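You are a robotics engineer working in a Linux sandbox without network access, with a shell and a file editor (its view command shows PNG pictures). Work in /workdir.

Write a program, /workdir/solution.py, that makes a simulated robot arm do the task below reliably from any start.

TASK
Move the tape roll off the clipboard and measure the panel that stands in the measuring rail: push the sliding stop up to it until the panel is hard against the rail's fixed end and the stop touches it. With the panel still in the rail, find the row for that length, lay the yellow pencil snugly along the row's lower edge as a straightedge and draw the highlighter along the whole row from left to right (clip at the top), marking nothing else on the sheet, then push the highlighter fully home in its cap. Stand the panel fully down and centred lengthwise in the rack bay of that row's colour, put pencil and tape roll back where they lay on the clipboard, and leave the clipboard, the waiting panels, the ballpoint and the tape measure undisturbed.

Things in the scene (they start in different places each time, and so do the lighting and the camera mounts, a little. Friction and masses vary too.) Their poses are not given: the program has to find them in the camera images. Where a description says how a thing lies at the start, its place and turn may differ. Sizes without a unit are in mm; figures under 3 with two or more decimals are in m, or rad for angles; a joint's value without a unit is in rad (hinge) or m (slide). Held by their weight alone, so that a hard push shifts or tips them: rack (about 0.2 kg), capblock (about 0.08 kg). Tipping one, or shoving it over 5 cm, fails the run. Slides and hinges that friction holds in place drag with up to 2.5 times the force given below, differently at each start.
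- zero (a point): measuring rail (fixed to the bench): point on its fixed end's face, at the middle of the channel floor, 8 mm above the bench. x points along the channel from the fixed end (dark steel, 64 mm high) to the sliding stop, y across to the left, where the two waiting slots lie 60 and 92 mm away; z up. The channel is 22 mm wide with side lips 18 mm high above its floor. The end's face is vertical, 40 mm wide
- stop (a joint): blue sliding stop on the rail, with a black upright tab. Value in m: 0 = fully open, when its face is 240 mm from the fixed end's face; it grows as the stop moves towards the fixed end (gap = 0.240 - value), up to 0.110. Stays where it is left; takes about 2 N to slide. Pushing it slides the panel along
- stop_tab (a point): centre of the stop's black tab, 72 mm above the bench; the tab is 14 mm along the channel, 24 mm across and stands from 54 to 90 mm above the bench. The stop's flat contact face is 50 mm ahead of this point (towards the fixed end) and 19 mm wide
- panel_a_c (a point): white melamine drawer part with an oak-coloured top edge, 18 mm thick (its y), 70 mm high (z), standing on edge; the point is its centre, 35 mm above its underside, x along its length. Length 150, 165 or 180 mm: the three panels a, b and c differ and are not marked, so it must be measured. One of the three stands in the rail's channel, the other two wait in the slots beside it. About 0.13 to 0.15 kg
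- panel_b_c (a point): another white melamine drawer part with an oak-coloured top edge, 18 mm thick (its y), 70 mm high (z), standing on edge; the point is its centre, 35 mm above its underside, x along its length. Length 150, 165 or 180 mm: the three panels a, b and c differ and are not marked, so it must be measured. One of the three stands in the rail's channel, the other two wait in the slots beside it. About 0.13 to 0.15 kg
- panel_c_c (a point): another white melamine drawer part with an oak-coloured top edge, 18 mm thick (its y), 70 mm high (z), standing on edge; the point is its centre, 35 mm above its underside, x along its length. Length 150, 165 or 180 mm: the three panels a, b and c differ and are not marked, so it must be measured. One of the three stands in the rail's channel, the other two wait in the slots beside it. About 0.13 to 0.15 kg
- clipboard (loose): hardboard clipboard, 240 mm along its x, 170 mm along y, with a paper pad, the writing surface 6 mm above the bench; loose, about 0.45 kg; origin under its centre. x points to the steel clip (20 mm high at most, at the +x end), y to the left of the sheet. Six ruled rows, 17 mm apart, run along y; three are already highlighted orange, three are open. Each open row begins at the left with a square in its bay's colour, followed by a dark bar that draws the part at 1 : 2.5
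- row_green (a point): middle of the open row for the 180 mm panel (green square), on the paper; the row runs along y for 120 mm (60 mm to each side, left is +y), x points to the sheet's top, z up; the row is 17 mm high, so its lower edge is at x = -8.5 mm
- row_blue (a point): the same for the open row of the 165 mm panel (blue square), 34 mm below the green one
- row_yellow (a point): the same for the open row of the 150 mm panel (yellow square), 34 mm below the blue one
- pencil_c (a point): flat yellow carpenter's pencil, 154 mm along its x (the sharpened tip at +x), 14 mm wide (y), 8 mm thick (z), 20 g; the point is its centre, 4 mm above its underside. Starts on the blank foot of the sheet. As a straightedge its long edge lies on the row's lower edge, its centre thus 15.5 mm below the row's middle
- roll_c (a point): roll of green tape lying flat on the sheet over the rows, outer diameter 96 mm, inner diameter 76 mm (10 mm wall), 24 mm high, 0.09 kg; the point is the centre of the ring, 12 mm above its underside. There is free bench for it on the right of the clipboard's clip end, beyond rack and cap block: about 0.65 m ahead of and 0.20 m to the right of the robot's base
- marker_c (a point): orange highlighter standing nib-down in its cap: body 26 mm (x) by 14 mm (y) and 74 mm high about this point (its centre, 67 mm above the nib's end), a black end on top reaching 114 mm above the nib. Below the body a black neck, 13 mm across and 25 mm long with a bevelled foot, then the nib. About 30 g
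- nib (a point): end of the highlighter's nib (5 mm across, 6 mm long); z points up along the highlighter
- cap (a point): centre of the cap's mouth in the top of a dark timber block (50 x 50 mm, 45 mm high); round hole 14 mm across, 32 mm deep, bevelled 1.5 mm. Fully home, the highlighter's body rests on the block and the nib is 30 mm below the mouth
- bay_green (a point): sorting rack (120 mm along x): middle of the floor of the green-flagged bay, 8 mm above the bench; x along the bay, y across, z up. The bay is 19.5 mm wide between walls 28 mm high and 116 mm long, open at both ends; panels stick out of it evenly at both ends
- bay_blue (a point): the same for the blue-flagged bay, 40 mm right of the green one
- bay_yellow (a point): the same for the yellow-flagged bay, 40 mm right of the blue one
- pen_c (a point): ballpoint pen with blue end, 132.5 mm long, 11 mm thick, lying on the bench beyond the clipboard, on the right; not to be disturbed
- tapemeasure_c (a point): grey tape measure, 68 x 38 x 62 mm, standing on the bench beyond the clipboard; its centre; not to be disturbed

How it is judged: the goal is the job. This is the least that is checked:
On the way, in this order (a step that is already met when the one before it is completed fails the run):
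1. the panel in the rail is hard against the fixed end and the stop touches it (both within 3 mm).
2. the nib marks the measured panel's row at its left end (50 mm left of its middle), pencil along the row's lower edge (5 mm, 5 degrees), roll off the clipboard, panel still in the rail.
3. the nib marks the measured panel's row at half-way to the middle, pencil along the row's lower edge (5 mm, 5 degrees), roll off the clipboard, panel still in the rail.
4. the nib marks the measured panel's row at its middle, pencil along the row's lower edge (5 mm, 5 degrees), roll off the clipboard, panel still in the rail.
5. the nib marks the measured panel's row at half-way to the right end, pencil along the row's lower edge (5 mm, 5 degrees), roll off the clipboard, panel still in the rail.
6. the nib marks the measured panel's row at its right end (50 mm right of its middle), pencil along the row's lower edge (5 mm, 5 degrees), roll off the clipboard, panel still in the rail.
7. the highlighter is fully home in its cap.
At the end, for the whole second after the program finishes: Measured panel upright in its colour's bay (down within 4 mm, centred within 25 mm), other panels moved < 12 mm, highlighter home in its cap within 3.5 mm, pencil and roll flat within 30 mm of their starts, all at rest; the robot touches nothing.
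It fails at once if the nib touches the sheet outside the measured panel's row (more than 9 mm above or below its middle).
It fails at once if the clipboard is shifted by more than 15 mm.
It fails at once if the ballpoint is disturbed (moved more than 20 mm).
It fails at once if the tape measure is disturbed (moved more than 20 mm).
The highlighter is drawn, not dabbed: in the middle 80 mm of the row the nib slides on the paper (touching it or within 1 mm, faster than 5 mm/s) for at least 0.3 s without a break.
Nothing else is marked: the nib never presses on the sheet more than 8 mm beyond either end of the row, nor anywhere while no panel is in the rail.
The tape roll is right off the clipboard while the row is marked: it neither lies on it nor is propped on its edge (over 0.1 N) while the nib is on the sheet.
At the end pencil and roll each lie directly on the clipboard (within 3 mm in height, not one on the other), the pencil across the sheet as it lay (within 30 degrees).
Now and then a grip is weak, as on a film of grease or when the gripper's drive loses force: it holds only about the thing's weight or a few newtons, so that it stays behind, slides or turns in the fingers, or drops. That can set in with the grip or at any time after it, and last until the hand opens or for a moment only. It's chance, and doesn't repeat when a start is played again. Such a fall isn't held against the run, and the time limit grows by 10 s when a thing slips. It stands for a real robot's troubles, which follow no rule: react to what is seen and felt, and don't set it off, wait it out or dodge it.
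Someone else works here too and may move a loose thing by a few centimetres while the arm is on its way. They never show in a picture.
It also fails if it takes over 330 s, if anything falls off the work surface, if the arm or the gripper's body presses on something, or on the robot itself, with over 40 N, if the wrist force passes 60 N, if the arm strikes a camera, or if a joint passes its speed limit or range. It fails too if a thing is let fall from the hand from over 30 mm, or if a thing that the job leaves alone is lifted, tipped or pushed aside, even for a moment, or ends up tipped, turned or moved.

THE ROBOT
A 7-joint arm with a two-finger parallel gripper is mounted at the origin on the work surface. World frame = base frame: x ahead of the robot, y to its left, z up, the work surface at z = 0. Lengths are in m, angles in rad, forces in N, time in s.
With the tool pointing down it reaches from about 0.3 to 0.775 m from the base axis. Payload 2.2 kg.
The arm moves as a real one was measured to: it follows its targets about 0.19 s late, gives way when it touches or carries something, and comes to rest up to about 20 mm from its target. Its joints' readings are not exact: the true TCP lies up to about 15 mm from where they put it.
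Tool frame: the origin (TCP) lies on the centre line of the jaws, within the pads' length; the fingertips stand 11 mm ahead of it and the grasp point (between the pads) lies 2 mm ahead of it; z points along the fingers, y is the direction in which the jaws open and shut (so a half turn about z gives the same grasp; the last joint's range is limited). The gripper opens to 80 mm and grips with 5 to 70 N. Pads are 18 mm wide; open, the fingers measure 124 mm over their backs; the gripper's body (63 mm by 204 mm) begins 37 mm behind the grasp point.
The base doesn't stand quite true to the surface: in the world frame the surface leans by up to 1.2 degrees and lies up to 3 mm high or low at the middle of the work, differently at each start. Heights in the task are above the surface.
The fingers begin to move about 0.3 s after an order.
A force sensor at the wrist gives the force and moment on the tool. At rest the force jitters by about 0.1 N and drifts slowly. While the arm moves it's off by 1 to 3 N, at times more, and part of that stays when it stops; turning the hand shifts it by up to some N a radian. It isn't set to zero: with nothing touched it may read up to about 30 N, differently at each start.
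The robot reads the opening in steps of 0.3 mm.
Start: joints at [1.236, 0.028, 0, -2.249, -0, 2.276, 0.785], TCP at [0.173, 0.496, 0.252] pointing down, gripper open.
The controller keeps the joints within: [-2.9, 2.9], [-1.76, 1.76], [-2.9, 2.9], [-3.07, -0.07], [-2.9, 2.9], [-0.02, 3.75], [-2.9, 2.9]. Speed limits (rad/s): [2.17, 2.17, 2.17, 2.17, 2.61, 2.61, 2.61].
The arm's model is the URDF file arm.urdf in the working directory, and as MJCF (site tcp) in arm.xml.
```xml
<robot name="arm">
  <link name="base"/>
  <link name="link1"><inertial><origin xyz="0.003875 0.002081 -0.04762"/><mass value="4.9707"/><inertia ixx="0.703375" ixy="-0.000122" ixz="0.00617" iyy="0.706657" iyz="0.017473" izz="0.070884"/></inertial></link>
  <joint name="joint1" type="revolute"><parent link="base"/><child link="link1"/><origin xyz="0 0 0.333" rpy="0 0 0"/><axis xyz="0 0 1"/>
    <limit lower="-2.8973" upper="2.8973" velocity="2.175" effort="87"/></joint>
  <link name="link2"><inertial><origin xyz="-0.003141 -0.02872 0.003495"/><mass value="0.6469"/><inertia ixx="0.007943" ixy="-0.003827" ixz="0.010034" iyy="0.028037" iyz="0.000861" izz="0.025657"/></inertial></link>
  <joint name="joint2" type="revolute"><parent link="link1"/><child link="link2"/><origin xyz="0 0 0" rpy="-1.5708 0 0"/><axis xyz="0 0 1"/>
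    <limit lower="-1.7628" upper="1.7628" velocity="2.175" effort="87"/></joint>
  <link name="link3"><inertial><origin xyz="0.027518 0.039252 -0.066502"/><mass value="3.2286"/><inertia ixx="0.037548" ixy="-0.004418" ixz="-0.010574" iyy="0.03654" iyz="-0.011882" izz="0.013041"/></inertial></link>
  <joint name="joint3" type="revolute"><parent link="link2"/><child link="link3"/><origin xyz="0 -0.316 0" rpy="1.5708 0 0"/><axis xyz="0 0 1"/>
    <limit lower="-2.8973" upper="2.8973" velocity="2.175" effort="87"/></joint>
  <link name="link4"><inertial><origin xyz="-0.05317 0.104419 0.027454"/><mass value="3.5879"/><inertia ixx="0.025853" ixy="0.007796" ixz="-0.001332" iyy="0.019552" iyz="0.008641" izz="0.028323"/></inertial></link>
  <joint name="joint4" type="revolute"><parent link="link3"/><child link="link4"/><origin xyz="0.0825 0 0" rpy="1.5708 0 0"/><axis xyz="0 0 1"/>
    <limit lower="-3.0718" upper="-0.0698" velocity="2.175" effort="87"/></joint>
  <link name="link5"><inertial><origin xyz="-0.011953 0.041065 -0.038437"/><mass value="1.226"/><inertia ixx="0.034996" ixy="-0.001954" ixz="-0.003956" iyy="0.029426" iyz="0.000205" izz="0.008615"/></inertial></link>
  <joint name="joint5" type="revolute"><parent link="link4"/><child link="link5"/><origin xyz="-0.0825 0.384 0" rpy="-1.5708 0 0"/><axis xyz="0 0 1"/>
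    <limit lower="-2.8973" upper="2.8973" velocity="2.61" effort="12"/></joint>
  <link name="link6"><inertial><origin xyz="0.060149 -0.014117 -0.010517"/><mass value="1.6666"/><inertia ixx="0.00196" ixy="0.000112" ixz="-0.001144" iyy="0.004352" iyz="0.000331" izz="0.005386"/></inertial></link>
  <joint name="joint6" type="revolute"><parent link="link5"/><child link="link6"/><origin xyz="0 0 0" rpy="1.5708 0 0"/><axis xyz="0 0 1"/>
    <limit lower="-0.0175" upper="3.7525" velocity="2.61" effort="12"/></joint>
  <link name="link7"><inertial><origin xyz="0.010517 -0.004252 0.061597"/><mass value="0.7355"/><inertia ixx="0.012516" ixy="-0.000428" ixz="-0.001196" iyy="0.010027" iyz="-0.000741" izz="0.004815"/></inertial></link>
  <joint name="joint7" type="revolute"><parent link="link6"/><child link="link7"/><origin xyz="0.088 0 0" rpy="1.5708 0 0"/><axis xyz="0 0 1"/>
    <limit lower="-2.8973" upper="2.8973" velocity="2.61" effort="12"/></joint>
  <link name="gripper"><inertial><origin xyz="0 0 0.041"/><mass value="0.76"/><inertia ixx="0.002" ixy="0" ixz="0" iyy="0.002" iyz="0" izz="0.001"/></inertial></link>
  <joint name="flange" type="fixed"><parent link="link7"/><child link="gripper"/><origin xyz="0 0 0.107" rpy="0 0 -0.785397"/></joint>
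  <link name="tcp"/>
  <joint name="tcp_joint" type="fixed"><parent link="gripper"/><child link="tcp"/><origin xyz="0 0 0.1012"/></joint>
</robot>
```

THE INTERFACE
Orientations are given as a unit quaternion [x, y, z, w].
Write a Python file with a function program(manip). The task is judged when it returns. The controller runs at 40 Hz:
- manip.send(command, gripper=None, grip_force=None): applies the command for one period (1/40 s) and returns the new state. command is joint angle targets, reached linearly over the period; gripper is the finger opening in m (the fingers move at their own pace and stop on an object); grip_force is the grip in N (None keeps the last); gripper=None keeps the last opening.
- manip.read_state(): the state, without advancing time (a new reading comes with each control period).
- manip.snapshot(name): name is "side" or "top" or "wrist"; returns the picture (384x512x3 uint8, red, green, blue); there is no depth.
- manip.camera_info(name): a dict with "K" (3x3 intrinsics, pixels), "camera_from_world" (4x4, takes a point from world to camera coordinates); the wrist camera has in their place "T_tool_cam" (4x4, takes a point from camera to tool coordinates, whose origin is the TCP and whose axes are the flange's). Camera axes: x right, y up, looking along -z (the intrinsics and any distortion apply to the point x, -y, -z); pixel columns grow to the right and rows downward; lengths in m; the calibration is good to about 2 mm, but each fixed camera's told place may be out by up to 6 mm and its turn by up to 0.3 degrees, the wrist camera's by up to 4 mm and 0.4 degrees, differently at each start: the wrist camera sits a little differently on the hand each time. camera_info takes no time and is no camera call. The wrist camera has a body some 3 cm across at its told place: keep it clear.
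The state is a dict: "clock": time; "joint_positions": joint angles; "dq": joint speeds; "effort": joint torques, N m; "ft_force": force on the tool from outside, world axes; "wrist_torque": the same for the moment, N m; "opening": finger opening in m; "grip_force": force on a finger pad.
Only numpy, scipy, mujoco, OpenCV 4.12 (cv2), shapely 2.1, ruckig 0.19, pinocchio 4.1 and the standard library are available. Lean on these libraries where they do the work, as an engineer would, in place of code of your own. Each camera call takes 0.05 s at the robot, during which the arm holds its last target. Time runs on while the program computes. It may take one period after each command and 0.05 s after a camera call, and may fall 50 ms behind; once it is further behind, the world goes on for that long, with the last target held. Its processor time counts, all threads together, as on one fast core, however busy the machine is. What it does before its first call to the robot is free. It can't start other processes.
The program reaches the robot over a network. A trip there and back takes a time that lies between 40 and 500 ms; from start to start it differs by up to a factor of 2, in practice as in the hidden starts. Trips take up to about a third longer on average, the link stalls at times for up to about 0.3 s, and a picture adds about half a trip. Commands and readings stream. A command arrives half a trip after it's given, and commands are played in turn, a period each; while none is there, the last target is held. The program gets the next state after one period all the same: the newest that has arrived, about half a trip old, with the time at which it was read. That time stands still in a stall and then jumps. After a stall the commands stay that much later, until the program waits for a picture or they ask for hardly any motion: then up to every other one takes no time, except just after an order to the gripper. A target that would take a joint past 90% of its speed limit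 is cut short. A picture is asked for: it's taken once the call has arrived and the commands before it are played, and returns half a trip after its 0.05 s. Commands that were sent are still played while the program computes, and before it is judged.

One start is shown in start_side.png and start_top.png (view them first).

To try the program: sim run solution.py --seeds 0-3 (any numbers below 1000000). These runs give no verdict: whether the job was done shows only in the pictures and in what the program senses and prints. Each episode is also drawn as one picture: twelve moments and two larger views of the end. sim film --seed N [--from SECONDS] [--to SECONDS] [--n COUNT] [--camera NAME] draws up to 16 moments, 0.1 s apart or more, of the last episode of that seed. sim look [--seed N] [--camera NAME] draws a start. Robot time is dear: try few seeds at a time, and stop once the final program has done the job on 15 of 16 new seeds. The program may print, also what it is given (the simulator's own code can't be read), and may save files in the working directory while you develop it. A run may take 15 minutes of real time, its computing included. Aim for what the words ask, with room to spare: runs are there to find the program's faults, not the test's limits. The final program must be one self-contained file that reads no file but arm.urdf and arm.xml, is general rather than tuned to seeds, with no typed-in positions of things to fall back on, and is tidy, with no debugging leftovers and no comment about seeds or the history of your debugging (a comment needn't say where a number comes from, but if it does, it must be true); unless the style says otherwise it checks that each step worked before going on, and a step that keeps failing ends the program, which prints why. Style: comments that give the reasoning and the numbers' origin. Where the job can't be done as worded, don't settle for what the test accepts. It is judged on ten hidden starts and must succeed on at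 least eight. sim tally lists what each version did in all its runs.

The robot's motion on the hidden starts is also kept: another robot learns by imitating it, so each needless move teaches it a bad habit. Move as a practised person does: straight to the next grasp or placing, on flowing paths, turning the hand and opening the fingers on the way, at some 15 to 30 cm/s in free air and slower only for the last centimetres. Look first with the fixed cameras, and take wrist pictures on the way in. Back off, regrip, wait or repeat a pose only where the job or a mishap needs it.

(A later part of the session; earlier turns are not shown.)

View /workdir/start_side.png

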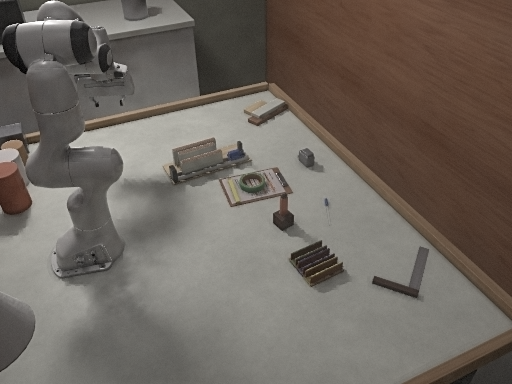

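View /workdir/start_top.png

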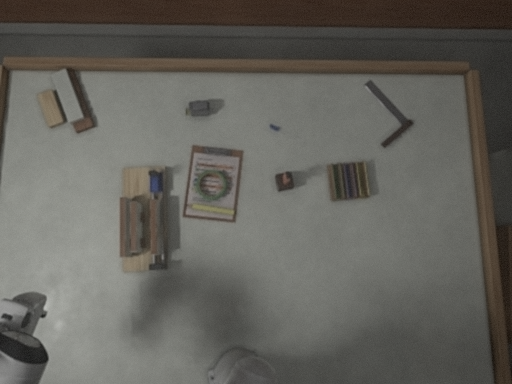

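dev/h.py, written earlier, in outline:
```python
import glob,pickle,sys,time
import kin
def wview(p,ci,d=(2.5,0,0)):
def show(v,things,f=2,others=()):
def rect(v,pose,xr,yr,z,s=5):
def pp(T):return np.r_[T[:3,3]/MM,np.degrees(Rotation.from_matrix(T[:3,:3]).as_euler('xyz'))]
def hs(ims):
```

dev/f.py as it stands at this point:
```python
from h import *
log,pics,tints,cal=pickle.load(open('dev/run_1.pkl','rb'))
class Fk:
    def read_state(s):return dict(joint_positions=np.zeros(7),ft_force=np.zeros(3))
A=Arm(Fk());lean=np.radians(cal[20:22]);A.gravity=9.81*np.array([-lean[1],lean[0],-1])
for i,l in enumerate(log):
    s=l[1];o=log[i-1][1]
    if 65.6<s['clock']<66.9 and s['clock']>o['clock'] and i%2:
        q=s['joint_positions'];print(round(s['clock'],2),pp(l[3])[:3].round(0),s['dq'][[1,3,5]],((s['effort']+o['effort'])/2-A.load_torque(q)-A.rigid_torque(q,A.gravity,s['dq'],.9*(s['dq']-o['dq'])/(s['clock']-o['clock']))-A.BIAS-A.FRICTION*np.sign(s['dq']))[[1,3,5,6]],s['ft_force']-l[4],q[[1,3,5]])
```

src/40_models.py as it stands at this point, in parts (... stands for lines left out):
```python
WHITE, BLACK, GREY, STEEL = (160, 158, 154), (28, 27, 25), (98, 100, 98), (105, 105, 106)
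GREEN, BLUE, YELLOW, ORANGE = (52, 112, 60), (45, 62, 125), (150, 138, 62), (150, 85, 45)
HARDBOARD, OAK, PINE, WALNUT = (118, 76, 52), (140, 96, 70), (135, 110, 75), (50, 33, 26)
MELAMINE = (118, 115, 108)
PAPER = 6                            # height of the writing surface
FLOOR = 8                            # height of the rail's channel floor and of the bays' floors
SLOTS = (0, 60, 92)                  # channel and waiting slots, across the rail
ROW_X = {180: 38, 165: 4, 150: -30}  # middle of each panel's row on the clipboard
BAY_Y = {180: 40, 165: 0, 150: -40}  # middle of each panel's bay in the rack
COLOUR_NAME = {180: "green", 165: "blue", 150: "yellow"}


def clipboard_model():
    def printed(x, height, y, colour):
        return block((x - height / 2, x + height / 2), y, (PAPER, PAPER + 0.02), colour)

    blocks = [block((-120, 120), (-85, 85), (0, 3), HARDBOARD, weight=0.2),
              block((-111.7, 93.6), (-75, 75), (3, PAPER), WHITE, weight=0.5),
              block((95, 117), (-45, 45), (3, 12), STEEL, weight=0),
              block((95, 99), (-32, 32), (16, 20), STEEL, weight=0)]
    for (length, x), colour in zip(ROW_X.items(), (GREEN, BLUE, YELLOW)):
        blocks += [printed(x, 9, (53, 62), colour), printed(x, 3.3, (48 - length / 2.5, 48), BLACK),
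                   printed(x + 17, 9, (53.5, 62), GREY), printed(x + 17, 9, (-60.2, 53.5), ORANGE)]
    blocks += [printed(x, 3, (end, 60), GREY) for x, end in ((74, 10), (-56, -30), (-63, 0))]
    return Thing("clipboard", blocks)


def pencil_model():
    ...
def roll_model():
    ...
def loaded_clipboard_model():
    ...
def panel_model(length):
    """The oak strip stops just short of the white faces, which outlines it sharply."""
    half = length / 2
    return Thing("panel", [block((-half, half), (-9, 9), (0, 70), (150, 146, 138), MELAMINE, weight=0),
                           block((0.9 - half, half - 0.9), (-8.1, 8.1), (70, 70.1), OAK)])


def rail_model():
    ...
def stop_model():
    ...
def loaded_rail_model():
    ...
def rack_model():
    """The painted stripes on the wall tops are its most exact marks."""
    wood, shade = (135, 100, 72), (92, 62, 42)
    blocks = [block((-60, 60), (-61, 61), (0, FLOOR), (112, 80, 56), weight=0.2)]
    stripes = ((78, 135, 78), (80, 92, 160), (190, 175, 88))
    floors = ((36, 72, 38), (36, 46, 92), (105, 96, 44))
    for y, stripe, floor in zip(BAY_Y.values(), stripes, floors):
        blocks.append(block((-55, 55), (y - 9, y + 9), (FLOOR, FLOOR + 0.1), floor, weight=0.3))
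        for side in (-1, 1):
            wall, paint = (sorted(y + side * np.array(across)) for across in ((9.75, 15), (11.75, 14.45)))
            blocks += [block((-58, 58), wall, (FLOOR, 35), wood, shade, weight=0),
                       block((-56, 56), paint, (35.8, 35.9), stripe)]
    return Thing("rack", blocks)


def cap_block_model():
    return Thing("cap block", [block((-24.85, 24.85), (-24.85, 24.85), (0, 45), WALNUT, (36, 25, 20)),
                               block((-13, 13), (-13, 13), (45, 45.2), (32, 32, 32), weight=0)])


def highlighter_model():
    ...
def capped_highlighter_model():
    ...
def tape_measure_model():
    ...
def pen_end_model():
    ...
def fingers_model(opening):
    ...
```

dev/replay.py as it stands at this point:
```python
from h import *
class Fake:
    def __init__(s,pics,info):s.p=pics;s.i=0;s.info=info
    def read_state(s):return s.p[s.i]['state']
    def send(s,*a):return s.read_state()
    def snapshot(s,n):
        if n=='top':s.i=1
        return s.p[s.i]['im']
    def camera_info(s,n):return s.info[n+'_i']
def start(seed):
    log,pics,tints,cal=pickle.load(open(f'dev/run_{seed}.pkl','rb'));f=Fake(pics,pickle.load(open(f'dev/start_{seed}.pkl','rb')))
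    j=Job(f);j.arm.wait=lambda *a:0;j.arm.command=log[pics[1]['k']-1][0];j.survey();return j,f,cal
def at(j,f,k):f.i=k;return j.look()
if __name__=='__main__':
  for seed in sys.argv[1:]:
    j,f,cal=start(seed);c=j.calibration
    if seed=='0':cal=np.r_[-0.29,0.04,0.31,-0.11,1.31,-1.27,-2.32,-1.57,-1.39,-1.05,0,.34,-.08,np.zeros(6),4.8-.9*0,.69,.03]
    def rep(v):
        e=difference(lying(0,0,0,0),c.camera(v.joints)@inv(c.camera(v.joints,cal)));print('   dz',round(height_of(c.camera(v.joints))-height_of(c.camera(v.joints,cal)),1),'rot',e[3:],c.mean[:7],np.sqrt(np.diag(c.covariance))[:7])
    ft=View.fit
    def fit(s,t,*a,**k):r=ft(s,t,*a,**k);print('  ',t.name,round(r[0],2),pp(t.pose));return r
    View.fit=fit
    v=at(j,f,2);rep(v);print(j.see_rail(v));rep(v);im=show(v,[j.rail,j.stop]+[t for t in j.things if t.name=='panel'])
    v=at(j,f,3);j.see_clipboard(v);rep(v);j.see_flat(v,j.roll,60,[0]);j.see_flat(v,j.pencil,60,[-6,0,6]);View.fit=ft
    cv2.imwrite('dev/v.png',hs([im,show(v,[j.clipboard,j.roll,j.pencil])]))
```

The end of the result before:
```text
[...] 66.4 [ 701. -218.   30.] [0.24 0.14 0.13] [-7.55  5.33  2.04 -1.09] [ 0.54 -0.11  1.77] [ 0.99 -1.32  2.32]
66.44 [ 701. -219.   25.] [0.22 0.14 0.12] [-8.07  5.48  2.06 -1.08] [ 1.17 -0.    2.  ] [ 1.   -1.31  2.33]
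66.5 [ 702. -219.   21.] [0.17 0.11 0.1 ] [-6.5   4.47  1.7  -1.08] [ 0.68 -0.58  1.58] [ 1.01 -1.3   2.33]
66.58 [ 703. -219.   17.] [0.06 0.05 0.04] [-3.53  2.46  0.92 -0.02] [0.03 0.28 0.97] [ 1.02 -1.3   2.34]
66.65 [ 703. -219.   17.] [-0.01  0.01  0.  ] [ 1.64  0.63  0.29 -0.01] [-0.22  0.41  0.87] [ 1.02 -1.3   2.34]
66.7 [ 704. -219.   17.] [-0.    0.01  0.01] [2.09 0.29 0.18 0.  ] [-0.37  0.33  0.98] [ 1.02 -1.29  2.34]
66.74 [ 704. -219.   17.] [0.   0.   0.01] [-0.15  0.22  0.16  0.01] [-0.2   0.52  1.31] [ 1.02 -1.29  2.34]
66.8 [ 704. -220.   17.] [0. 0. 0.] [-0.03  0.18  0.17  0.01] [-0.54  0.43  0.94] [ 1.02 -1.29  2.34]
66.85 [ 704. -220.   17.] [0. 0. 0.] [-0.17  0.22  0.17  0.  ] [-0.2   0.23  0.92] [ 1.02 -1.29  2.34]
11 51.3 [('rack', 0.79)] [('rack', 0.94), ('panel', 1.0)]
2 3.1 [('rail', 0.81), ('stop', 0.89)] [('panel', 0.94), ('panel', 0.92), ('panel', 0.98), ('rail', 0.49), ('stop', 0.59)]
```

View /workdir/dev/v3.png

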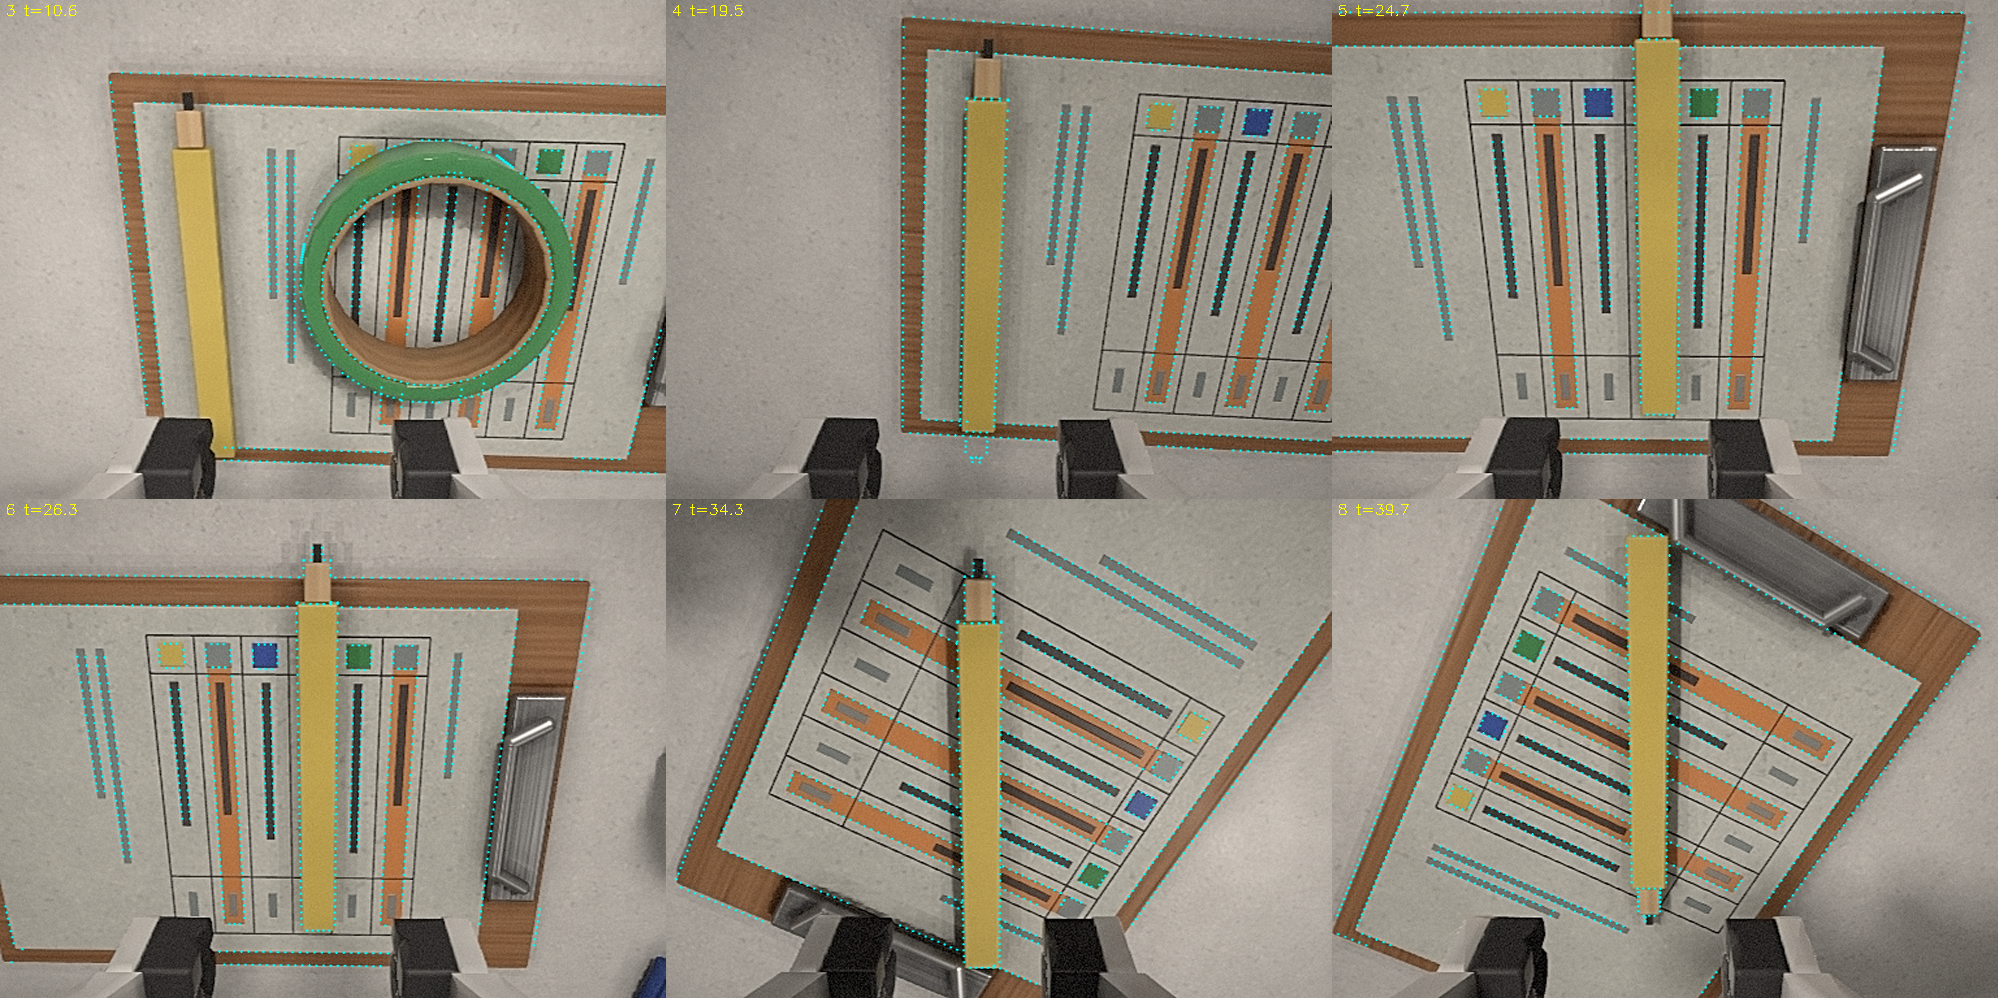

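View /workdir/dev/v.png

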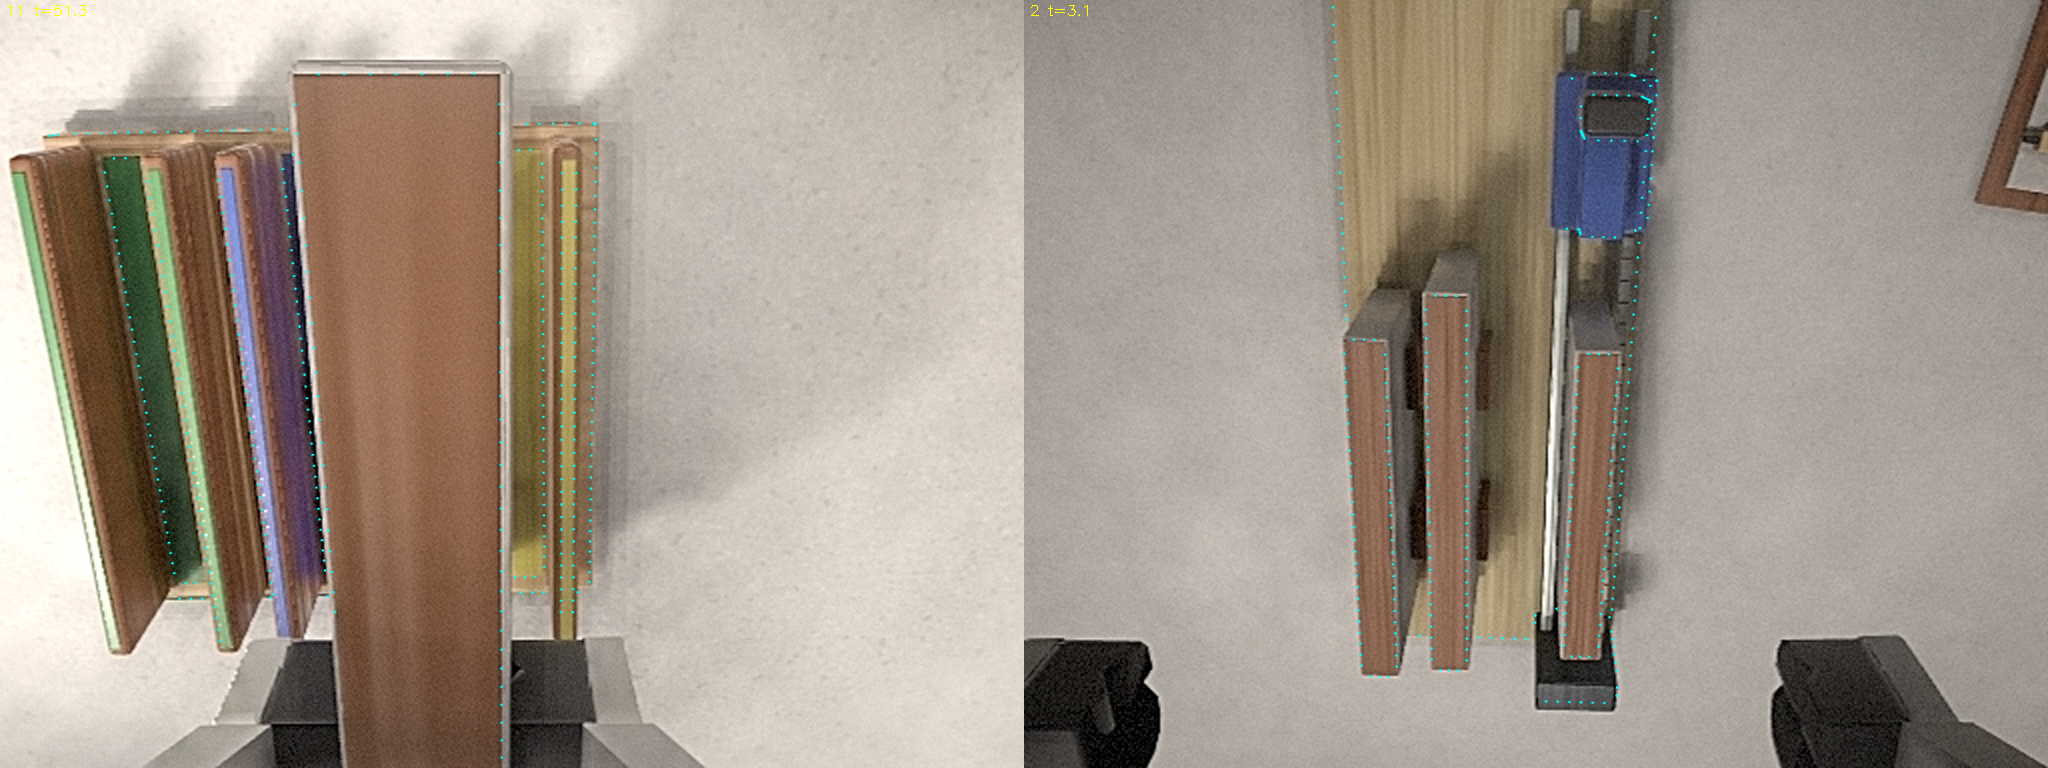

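```bash
cd /workdir; python3 - <<'E'
s=open('src/40_models.py').read()
s=s.replace("(PAPER, PAPER + 0.02)","coat(PAPER)").replace("(70, 70.1)","coat(70)").replace("(FLOOR, FLOOR + 0.1)","coat(FLOOR)").replace("(35.8, 35.9)","coat(35.9)").replace("(45, 45.2)","coat(45)")
s=s.replace('''def clipboard_model''','''def coat(height):
    """Extent in z of print or paint, too thin to show a side."""
    return height, height + 0.002


def clipboard_model''',1)
open('src/40_models.py','w').write(s)
E
cat > dev/f.py <<'E'
from h import *
class Fk:
    def read_state(s):return dict(joint_positions=np.zeros(7),ft_force=np.zeros(3))
ims=[]
for seed in (0,1):
    log,pics,tints,cal=pickle.load(open(f'dev/run_{seed}.pkl','rb'));p=pics[11]
    (n,s,vp,K,b,tp,p0,o,bl),(n2,s2,vp2,K,b2,tp2,p02,o2,bl)=p['fits']
    v=View(p['im'],tints['wrist'],K,vp2);v.blind=bl
    r=rack_model().at(vp2@inv(vp)@tp);L={0:165,1:150}[seed];pa=panel_model(L).at(p02);r0=r.pose
    print(v.fit(r,spread(3,3,3,.3,.3,1),[pa])[0],difference(r0,r.pose),v.fit(pa,spread(2,.3,2,.1,2,.3,pivot=(0,0,60)),[r],(8,5,3,2))[0],difference(p02,pa.pose),difference(p02,tp2))
    print([ (round(l[1]['clock'],1),pp(l[3])[:2].round(1)) for l in log[p['k']:p['k']+1]])
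    ims.append(show(v,[r,pa]))
cv2.imwrite('dev/v.png',hs(ims))
for seed in (0,1,2):
    log=pickle.load(open(f'dev/run_{seed}.pkl','rb'))[0];print(np.median([l[5]-log[0][5] for l in log],0).ravel())
E
python3 dev/f.py
```

View /workdir/dev/v.png

```text
0.9912560138463106 [ 0.12  0.11 -0.07  0.13 -0.04  0.02] 1.0 [ 1.39  0.1   1.   -0.   -1.16  0.1 ] [ 1.22  0.09  0.94 -0.   -1.17  0.1 ]
[(51.1, array([ 467.6, -307.7]))]
0.9644539633030208 [ 0.03 -0.05  0.29 -0.12  0.09 -0.01] 1.0 [ 1.34  0.31  1.72 -0.01  0.23  0.04] [ 1.32  0.31  1.64 -0.01  0.24  0.04]
[(51.4, array([ 405.2, -355.5]))]
[ 0.16 -0.    0.13 -0.01 -0.03  0.06  0.05  0.08 -0.19  0.06  0.3  -0.05  0.03 -0.02]
[ 0.15 -0.02  0.11 -0.01 -0.1   0.02  0.03  0.04 -0.05  0.05  0.03 -0.03  0.04 -0.02]
[ 0.07 -0.03  0.23  0.01 -0.07  0.05  0.03  0.07 -0.24  0.11  0.37 -0.1   0.13  0.  ]
```

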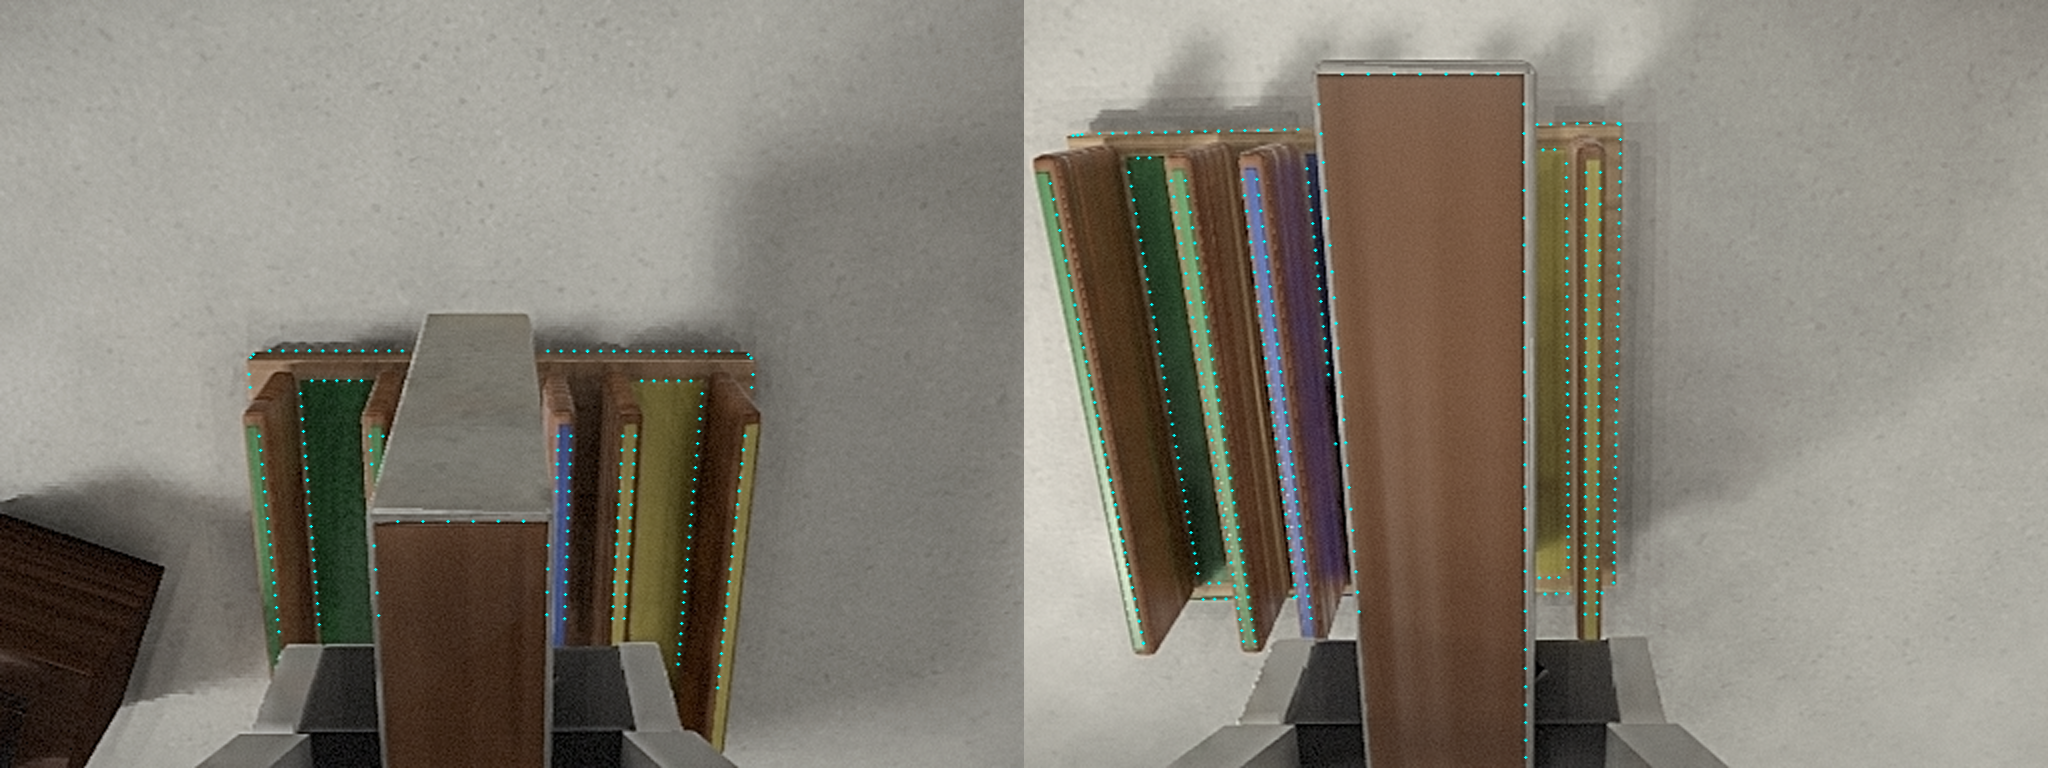

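```bash
cd /workdir; cat > dev/f.py <<'E'
from h import *
for seed in (0,1):
    log,pics,tints,cal=pickle.load(open(f'dev/run_{seed}.pkl','rb'));k=pics[11]['k']
    end=max(range(k,k+110),key=lambda i:-log[i][2][2,3]);G=log[end][2]@shift(z=-3+60)
    for l in log[k:end+20:5]:print(round(l[1]['clock'],2),difference(G,l[3]@shift(z=60)),(l[1]['ft_force']-l[4]).round(1))
    print()
E
python3 dev/f.py; sim film --seed 1 --from 51.5 --to 56 --n 4 --camera wrist
```

```text
51.14 [  5.99  -4.36 -54.99  -0.08   1.24  -0.32] [ 0.2 -0.5  0.9]
51.31 [  5.97  -4.36 -54.98  -0.08   1.24  -0.31] [ 0.6 -1.   1. ]
51.42 [  6.    -4.37 -54.99  -0.08   1.24  -0.32] [ 0.6 -0.8  1.3]
51.52 [  5.6   -4.65 -53.93  -0.01   1.16  -0.32] [ 0.9 -0.9  1.8]
51.67 [  3.44  -3.9  -46.87   0.03   0.73  -0.25] [ 0.4 -0.5  1.4]
51.79 [  1.24  -1.47 -39.01  -0.02   0.35  -0.08] [ 0.9 -1.5  0.6]
51.92 [ -0.13   0.19 -33.78  -0.03   0.12   0.02] [ 0.3 -1.   0.2]
52.03 [ -0.18   0.47 -32.84  -0.02   0.08   0.03] [ 0.9 -0.8  1. ]
52.15 [ -0.13   0.47 -31.83  -0.02   0.08   0.02] [ 0.7 -1.   1.3]
52.28 [ -0.1    0.42 -28.91  -0.02   0.09   0.02] [ 0.7 -1.   1.1]
52.42 [ -0.05   0.4  -23.89  -0.02   0.09   0.02] [ 0.6 -1.5  1.7]
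52.53 [  0.04   0.41 -19.19  -0.02   0.09   0.02] [ 0.7 -1.5  1.4]
52.66 [  0.22   0.44 -13.51  -0.03   0.09   0.02] [ 0.9 -0.5  0.6]
52.81 [ 0.4   0.48 -7.09 -0.03  0.09  0.02] [ 0.9 -0.9  1. ]
52.89 [ 0.51  0.54 -4.1  -0.03  0.09  0.02] [ 0.8 -1.2  1.6]
53.02 [ 0.64  0.58 -0.66 -0.03  0.09  0.02] [ 0.7 -0.8  1. ]
53.17 [ 0.89  0.88  0.41 -0.05  0.11  0.03] [ 0.1 -0.1  2.5]
53.31 [ 0.91  0.86  0.4  -0.05  0.12  0.03] [ 0.  -0.1  2.8]
53.43 [ 0.91  0.89  0.39 -0.06  0.12  0.04] [-0.1  0.1  2.9]
53.55 [ 0.91  0.87  0.41 -0.05  0.11  0.03] [ 0.1 -0.3  2.5]

51.43 [ -2.04  -9.41 -55.82  -0.05  -0.06   1.09] [ 0.3 -0.2  1. ]
51.56 [ -2.04  -9.41 -55.82  -0.05  -0.06   1.1 ] [0.3 0.1 0.9]
51.67 [ -2.09  -9.42 -55.71  -0.04  -0.07   1.09] [ 0.4 -0.   1.6]
51.81 [ -2.18  -8.24 -52.29   0.02  -0.12   0.93] [0.4 0.8 1.5]
51.92 [ -1.18  -5.01 -44.89  -0.01  -0.03   0.59] [ 0.1 -0.3  1.4]
52.02 [ -0.19  -1.99 -38.1   -0.03   0.05   0.3 ] [-0.8 -0.8  1. ]
52.18 [  0.58   0.09 -33.12  -0.01   0.07   0.12] [ 0.5 -0.4  1.2]
52.31 [  0.51   0.03 -32.35   0.01   0.05   0.12] [ 0.3 -0.1  1.5]
52.43 [  0.45  -0.03 -30.27   0.01   0.05   0.12] [-0.1  0.3  1.3]
52.56 [  0.48   0.02 -26.84  -0.02   0.07   0.13] [-4.   3.9 17. ]
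52.67 [  0.71   0.19 -27.    -0.04   0.11   0.14] [-2.   1.9  8.9]
52.81 [  0.75   0.22 -26.9   -0.04   0.12   0.14] [-3.4  3.2 12.5]
52.92 [  0.8    0.23 -26.84  -0.03   0.14   0.14] [-4.6  4.5 15.1]
53.06 [  0.82   0.27 -26.78  -0.03   0.16   0.14] [-5.6  5.1 18.1]
53.18 [  0.87   0.28 -26.75  -0.02   0.17   0.14] [-6.2  5.7 19.9]
53.3 [  0.88   0.28 -26.73  -0.02   0.18   0.14] [-6.5  6.  20.4]
53.42 [  0.86   0.29 -26.72  -0.02   0.18   0.14] [-6.4  6.  20.6]
53.56 [  0.86   0.28 -26.7   -0.02   0.18   0.14] [-6.4  6.  20.5]
53.68 [  0.88   0.27 -26.71  -0.02   0.18   0.14] [-6.5  5.8 20.7]
53.78 [  0.87   0.28 -26.71  -0.02   0.18   0.14] [-6.3  6.1 20.7]

picture: /workdir/pics/part_0_1.png
```

```bash
cd /workdir; cat > dev/f.py <<'E'
from h import *
log,pics,tints,cal=pickle.load(open(f'dev/run_1.pkl','rb'));k=pics[11]['k']
z=log[k+3][1]
for l in log[k+42:k+90:6]:
    R=l[3][:3,:3];F=R.T@(l[1]['ft_force']-z['ft_force']);T=R.T@(l[1]['wrist_torque']-z['wrist_torque']);print(F,T*1e3,'x',-T[1]/F[2]*1e3,'y',T[0]/F[2]*1e3)
# the push on the stop and the cap give the point the torque is taken about
for a,b in ((5.0,7.5),(39,40.1)):
    z=min(log,key=lambda l:abs(l[1]['clock']-a))[1];l=min(log,key=lambda l:abs(l[1]['clock']-b))
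    R=l[3][:3,:3];print(R.T@(l[1]['ft_force']-z['ft_force']),R.T@(l[1]['wrist_torque']-z['wrist_torque'])*1e3)
E
python3 dev/f.py
```

View /workdir/pics/part_0_1.png

View /workdir/pics/film_32_1.png

```text
[-0.18 -0.15 -0.33] [ 9.57 18.21 16.3 ] x 55.7136542579849 y -29.28644261025921
[-2.34 -1.79 -7.34] [ 387.91 -538.12   17.79] x -73.33038663744 y -52.86134316381514
[ -3.08  -2.92 -10.54] [ 655.37 -849.96   29.97] x -80.62033298093756 y -62.1630791250798
[ -4.85  -4.34 -14.23] [  920.98 -1186.43    48.67] x -83.36015185834351 y -64.70961904252933
[ -6.14  -5.28 -17.69] [ 1147.39 -1486.57    41.37] x -84.04590561777485 y -64.86958256605242
[ -6.51  -5.62 -19.22] [ 1250.55 -1611.62    40.95] x -83.8551051489741 y -65.06794227198355
[ -6.81  -5.87 -19.38] [ 1278.83 -1632.54    34.47] x -84.24372369708742 y -65.99140553096127
[ -6.7   -5.82 -19.72] [ 1277.48 -1650.4     51.76] x -83.67243626581097 y -64.76579070838292
[14.27 -1.06  6.76] [ 159.46 3108.43  -37.63]
[-1.46 -0.03 -5.41] [   7.14 -512.89   -5.52]
```

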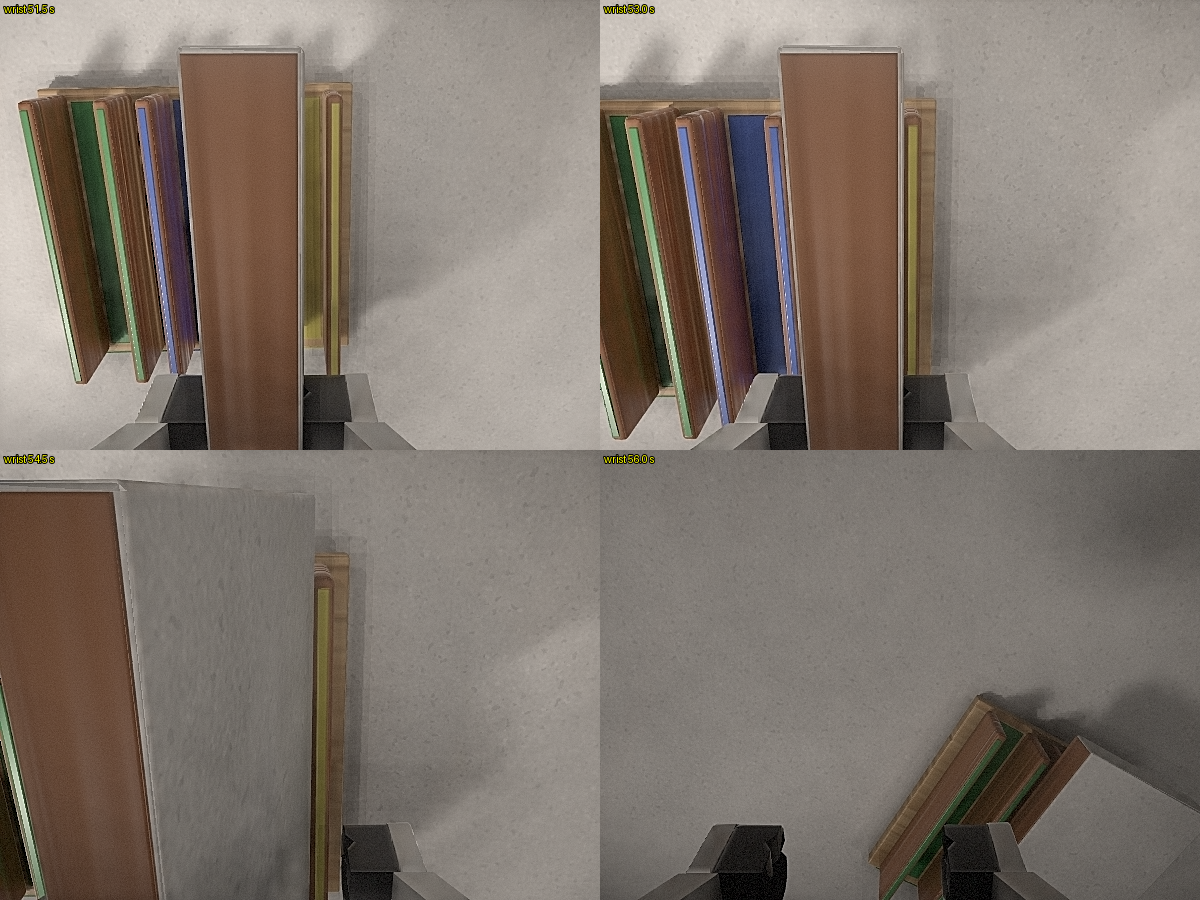

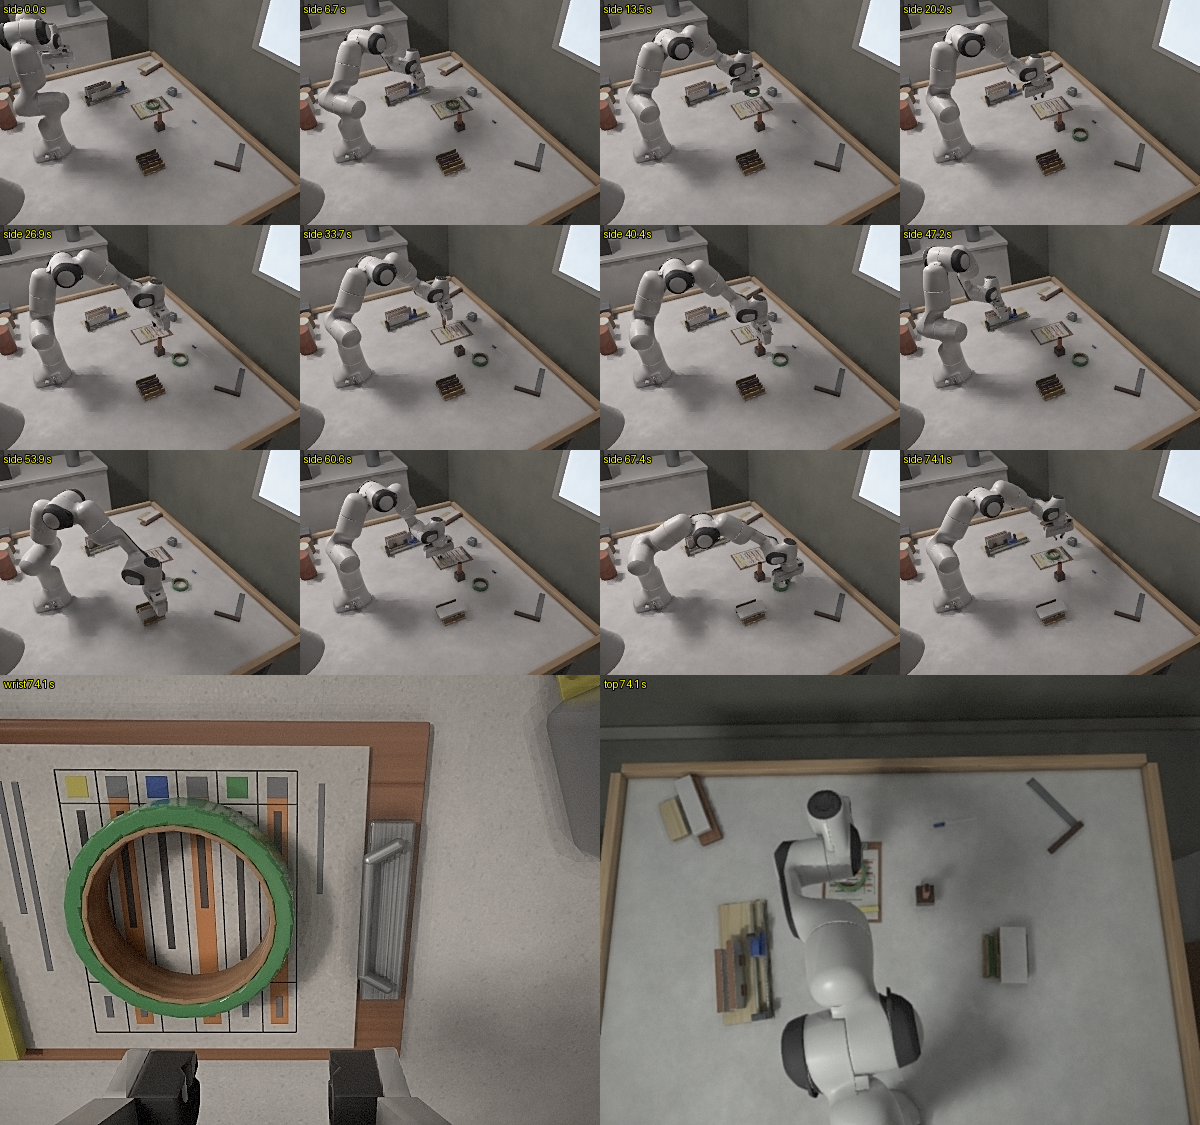

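```bash
cd /workdir; cat > dev/f.py <<'E'
from h import *
for seed,L in ((0,165),(1,150)):
    log,pics,tints,cal=pickle.load(open(f'dev/run_{seed}.pkl','rb'));p=pics[11];k=p['k']
    (n,s,vp,K,b,tp,p0,o,bl),(n2,s2,vp2,K,b2,tp2,p02,o2,bl)=p['fits']
    end=max(range(k,k+110),key=lambda i:-log[i][2][2,3]);tool=log[k][3];ih=inv(tool)@tp2
    raw=vp2@inv(vp)@tp;print('raw rack',pp(raw),'panel at wall top in raw bay',difference(raw@shift(0,BAY_Y[L],8+28),raised(log[end][2],31)@ih))
    print('cam',pp(inv(tool)@vp2))
    v=View(p['im'],tints['wrist'],K,vp2);v.blind=bl*0
    m=panel_model(L);m.blocks[0][7]=1;pa=m.at(tp2);r=rack_model().at(raw)
    print(v.fit(pa,spread(2,1,2,2,2,1,pivot=(0,0,60)),[r])[0],difference(tp2,pa.pose))
    if seed==0:cv2.imwrite('dev/v.png',show(v,[m.at(tp2),r],4)[500:1400,400:1600])
E
python3 dev/f.py; cp dev/v.png dev/v2.png; python3 - <<'E'
import pickle,cv2
p=pickle.load(open('/workdir/dev/run_1.pkl','rb'))[1][11]['im'][...,::-1]
cv2.imwrite('/workdir/dev/v.png',cv2.resize(p[50:130,0:310],None,fx=6,fy=6,interpolation=cv2.INTER_CUBIC))
E
```

View /workdir/dev/v.png

View /workdir/dev/v2.png

```text
raw rack [ 416.53 -316.58   -0.11    0.11    0.02    5.19] panel at wall top in raw bay [-0.02  0.06  0.11 -0.11 -0.02  0.  ]
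cam [ 75.23   3.29 -81.57 -19.84   0.39  89.92]
0.8195409558260437 [-3.09  0.37  1.41  0.22  1.98 -0.09]
raw rack [ 408.65 -324.77   -0.03   -0.3     0.     -2.  ] panel at wall top in raw bay [-0.09 -0.11 -0.27  0.31  0.01 -0.  ]
cam [ 74.77   7.74 -82.19 -19.83   0.26  90.02]
0.7976190476190477 [-0.66 -0.37  0.27 -0.31  0.54 -0.01]
```

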